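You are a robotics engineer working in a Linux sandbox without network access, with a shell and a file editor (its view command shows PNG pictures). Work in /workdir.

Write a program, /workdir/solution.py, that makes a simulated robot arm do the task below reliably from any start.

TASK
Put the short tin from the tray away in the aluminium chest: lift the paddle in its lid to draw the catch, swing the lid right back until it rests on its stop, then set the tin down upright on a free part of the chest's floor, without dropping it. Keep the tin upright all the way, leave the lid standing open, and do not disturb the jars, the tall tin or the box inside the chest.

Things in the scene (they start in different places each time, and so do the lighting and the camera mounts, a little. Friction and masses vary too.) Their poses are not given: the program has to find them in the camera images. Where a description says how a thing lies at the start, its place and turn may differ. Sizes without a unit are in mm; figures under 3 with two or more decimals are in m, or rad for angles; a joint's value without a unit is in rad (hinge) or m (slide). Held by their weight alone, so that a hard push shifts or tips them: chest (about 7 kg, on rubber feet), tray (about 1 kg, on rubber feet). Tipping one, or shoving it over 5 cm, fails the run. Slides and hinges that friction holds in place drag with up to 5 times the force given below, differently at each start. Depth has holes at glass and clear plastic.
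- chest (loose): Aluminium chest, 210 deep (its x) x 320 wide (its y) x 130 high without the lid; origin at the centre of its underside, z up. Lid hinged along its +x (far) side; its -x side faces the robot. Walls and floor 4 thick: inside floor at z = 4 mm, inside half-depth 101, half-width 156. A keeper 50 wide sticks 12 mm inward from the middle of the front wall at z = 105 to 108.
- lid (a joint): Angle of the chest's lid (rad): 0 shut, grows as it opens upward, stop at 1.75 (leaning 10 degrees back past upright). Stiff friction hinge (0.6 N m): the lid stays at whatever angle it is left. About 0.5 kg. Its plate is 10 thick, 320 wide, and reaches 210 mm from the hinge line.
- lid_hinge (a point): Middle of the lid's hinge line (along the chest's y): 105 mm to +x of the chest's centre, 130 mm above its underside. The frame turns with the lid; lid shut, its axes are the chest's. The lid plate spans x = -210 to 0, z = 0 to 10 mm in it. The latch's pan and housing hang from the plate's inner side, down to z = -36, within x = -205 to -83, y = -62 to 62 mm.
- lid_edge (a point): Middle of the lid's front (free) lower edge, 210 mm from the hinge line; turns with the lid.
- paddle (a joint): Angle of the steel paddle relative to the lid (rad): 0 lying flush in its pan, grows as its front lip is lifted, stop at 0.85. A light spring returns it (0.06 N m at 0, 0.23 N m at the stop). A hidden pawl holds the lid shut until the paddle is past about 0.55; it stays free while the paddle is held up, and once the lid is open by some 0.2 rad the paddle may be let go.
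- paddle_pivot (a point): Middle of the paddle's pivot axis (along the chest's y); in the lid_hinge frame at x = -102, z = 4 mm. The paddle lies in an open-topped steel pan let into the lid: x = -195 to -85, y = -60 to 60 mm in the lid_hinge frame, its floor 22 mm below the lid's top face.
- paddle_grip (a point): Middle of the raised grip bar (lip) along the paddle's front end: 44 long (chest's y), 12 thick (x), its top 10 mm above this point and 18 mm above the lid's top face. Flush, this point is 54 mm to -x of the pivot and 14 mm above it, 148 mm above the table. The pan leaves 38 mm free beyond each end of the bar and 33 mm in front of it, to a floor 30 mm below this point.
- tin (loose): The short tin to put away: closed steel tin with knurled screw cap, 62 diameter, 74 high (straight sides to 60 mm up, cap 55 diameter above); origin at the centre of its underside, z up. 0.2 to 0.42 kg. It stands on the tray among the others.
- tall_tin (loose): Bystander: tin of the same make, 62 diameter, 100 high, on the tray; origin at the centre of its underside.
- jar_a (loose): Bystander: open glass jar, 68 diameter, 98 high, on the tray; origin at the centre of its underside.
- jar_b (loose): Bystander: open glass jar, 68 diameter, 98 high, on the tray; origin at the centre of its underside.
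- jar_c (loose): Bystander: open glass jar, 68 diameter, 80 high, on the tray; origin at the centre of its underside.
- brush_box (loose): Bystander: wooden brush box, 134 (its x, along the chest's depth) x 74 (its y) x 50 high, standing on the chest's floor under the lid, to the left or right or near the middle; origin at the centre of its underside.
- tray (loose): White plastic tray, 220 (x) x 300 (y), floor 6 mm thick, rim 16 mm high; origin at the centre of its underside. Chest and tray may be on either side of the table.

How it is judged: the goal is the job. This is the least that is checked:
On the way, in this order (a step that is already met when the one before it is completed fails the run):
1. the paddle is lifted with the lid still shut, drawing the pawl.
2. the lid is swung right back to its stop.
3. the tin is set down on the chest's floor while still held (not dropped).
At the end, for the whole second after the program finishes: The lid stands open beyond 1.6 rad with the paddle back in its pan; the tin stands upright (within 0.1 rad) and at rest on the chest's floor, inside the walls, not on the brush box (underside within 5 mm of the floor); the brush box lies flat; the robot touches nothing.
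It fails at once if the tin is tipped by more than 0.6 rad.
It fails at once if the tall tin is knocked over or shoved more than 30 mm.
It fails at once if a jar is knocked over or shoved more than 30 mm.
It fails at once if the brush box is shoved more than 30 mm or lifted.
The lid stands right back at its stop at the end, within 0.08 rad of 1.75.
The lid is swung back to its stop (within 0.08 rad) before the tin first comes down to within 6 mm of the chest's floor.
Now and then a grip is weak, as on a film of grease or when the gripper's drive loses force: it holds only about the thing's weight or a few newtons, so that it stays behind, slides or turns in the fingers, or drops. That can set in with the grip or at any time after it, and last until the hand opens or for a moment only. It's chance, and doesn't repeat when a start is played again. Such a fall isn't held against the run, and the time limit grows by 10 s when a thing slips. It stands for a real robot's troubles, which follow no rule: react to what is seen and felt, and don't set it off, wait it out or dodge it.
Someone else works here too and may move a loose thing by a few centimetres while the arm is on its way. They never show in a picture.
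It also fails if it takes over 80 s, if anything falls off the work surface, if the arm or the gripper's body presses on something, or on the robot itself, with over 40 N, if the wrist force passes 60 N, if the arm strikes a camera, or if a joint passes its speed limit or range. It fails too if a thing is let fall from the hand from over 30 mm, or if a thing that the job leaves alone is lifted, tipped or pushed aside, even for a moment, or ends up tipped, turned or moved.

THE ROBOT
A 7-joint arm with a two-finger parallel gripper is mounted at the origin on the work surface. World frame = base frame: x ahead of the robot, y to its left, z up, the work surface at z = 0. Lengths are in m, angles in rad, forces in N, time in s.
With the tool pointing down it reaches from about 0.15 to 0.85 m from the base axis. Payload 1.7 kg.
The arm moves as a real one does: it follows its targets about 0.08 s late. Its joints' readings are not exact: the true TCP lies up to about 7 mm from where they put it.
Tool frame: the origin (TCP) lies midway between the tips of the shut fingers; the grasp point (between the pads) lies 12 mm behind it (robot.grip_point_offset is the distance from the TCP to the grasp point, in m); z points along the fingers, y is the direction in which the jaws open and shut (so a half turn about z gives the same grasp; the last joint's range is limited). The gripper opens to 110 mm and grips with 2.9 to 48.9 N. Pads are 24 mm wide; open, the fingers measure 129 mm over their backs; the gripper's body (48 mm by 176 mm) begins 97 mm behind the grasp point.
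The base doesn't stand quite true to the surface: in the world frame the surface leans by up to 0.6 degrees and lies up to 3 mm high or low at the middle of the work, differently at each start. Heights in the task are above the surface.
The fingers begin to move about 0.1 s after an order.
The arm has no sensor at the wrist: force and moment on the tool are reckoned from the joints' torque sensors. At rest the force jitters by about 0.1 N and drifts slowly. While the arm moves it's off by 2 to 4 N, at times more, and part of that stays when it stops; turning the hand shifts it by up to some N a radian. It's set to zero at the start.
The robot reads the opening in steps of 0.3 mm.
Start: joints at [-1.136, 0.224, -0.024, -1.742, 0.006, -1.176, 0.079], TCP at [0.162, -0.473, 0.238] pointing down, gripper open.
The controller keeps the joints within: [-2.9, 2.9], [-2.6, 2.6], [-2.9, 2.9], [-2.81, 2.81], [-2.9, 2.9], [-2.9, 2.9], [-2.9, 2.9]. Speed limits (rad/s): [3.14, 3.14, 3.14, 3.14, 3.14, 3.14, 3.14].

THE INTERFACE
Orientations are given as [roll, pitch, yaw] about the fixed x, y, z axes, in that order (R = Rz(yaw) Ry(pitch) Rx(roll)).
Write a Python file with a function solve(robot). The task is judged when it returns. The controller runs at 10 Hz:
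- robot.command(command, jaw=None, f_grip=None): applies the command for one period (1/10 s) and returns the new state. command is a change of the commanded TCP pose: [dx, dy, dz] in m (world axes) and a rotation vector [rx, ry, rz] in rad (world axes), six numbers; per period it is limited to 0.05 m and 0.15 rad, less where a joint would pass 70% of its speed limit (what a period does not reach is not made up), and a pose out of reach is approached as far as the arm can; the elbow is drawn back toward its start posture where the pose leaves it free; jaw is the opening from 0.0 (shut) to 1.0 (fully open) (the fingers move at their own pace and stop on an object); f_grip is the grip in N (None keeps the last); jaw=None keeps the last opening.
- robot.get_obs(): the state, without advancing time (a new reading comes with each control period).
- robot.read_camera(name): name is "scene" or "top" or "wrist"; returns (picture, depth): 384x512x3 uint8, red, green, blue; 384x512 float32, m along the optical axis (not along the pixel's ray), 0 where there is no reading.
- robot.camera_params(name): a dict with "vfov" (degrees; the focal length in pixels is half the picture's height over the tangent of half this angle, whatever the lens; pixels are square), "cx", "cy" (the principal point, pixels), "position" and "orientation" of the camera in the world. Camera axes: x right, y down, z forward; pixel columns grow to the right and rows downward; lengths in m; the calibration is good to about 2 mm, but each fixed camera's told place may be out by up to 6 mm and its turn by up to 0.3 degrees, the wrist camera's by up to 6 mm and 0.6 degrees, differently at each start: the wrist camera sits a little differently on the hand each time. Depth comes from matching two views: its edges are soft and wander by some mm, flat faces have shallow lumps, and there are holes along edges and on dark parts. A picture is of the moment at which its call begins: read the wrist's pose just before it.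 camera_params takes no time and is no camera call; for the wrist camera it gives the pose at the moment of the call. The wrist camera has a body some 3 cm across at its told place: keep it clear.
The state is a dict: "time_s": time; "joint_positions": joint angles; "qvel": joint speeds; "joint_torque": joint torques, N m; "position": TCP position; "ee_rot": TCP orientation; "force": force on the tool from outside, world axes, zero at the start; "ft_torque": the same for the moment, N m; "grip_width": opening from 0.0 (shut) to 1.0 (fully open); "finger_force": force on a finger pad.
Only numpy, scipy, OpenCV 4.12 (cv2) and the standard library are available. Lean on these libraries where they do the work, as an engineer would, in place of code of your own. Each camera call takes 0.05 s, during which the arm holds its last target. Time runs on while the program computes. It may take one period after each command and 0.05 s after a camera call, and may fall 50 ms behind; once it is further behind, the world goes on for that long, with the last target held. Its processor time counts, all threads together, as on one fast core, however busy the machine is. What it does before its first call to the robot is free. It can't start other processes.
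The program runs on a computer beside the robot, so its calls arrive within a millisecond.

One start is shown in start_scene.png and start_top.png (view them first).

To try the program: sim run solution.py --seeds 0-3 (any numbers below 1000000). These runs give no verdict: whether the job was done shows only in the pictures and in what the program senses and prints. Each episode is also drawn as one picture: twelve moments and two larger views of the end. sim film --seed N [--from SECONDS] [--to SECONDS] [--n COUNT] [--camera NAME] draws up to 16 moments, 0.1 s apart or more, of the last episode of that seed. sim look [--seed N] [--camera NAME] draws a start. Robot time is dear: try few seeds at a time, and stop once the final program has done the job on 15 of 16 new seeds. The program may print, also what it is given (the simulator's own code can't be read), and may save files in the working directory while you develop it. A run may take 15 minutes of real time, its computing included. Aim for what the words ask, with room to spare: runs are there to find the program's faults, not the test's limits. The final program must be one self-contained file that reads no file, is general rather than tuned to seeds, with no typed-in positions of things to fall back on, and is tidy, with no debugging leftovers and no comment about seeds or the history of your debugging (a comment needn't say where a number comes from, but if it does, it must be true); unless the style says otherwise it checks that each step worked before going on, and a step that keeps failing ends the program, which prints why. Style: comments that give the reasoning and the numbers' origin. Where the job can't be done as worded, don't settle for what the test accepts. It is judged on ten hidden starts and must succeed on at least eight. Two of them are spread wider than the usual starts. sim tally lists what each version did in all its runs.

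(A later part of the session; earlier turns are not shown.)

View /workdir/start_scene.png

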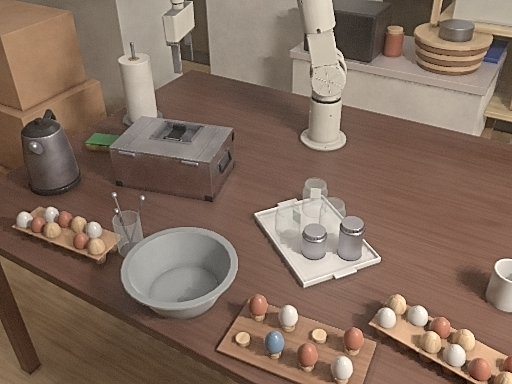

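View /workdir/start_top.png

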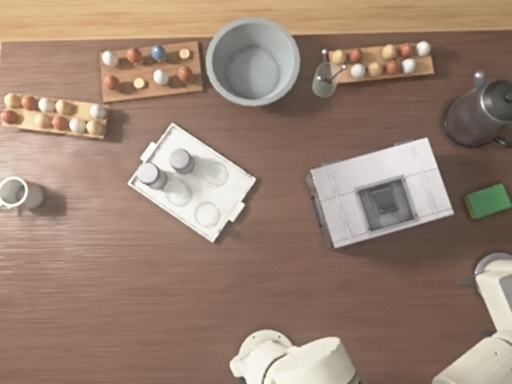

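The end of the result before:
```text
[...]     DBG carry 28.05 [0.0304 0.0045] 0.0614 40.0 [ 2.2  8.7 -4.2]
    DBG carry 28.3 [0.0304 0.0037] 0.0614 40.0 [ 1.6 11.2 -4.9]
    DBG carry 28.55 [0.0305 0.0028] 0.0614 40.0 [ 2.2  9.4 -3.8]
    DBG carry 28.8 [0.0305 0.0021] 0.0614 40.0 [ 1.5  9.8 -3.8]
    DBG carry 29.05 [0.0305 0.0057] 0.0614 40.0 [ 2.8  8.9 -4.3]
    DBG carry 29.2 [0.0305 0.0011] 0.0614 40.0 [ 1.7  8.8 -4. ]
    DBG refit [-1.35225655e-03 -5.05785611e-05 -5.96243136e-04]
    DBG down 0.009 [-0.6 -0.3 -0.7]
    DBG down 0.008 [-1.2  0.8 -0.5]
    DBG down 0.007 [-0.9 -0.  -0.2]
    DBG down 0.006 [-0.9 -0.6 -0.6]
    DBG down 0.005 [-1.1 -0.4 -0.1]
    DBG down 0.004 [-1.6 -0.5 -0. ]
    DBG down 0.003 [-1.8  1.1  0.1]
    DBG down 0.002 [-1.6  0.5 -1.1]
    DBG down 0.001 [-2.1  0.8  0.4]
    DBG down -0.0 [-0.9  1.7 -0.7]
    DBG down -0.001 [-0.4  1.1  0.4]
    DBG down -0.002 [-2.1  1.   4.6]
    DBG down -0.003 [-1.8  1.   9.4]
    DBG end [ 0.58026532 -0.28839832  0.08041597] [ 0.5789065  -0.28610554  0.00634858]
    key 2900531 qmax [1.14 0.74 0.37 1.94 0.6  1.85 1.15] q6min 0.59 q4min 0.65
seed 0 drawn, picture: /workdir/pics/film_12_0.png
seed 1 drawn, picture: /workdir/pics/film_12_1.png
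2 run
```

View /workdir/pics/film_12_0.png

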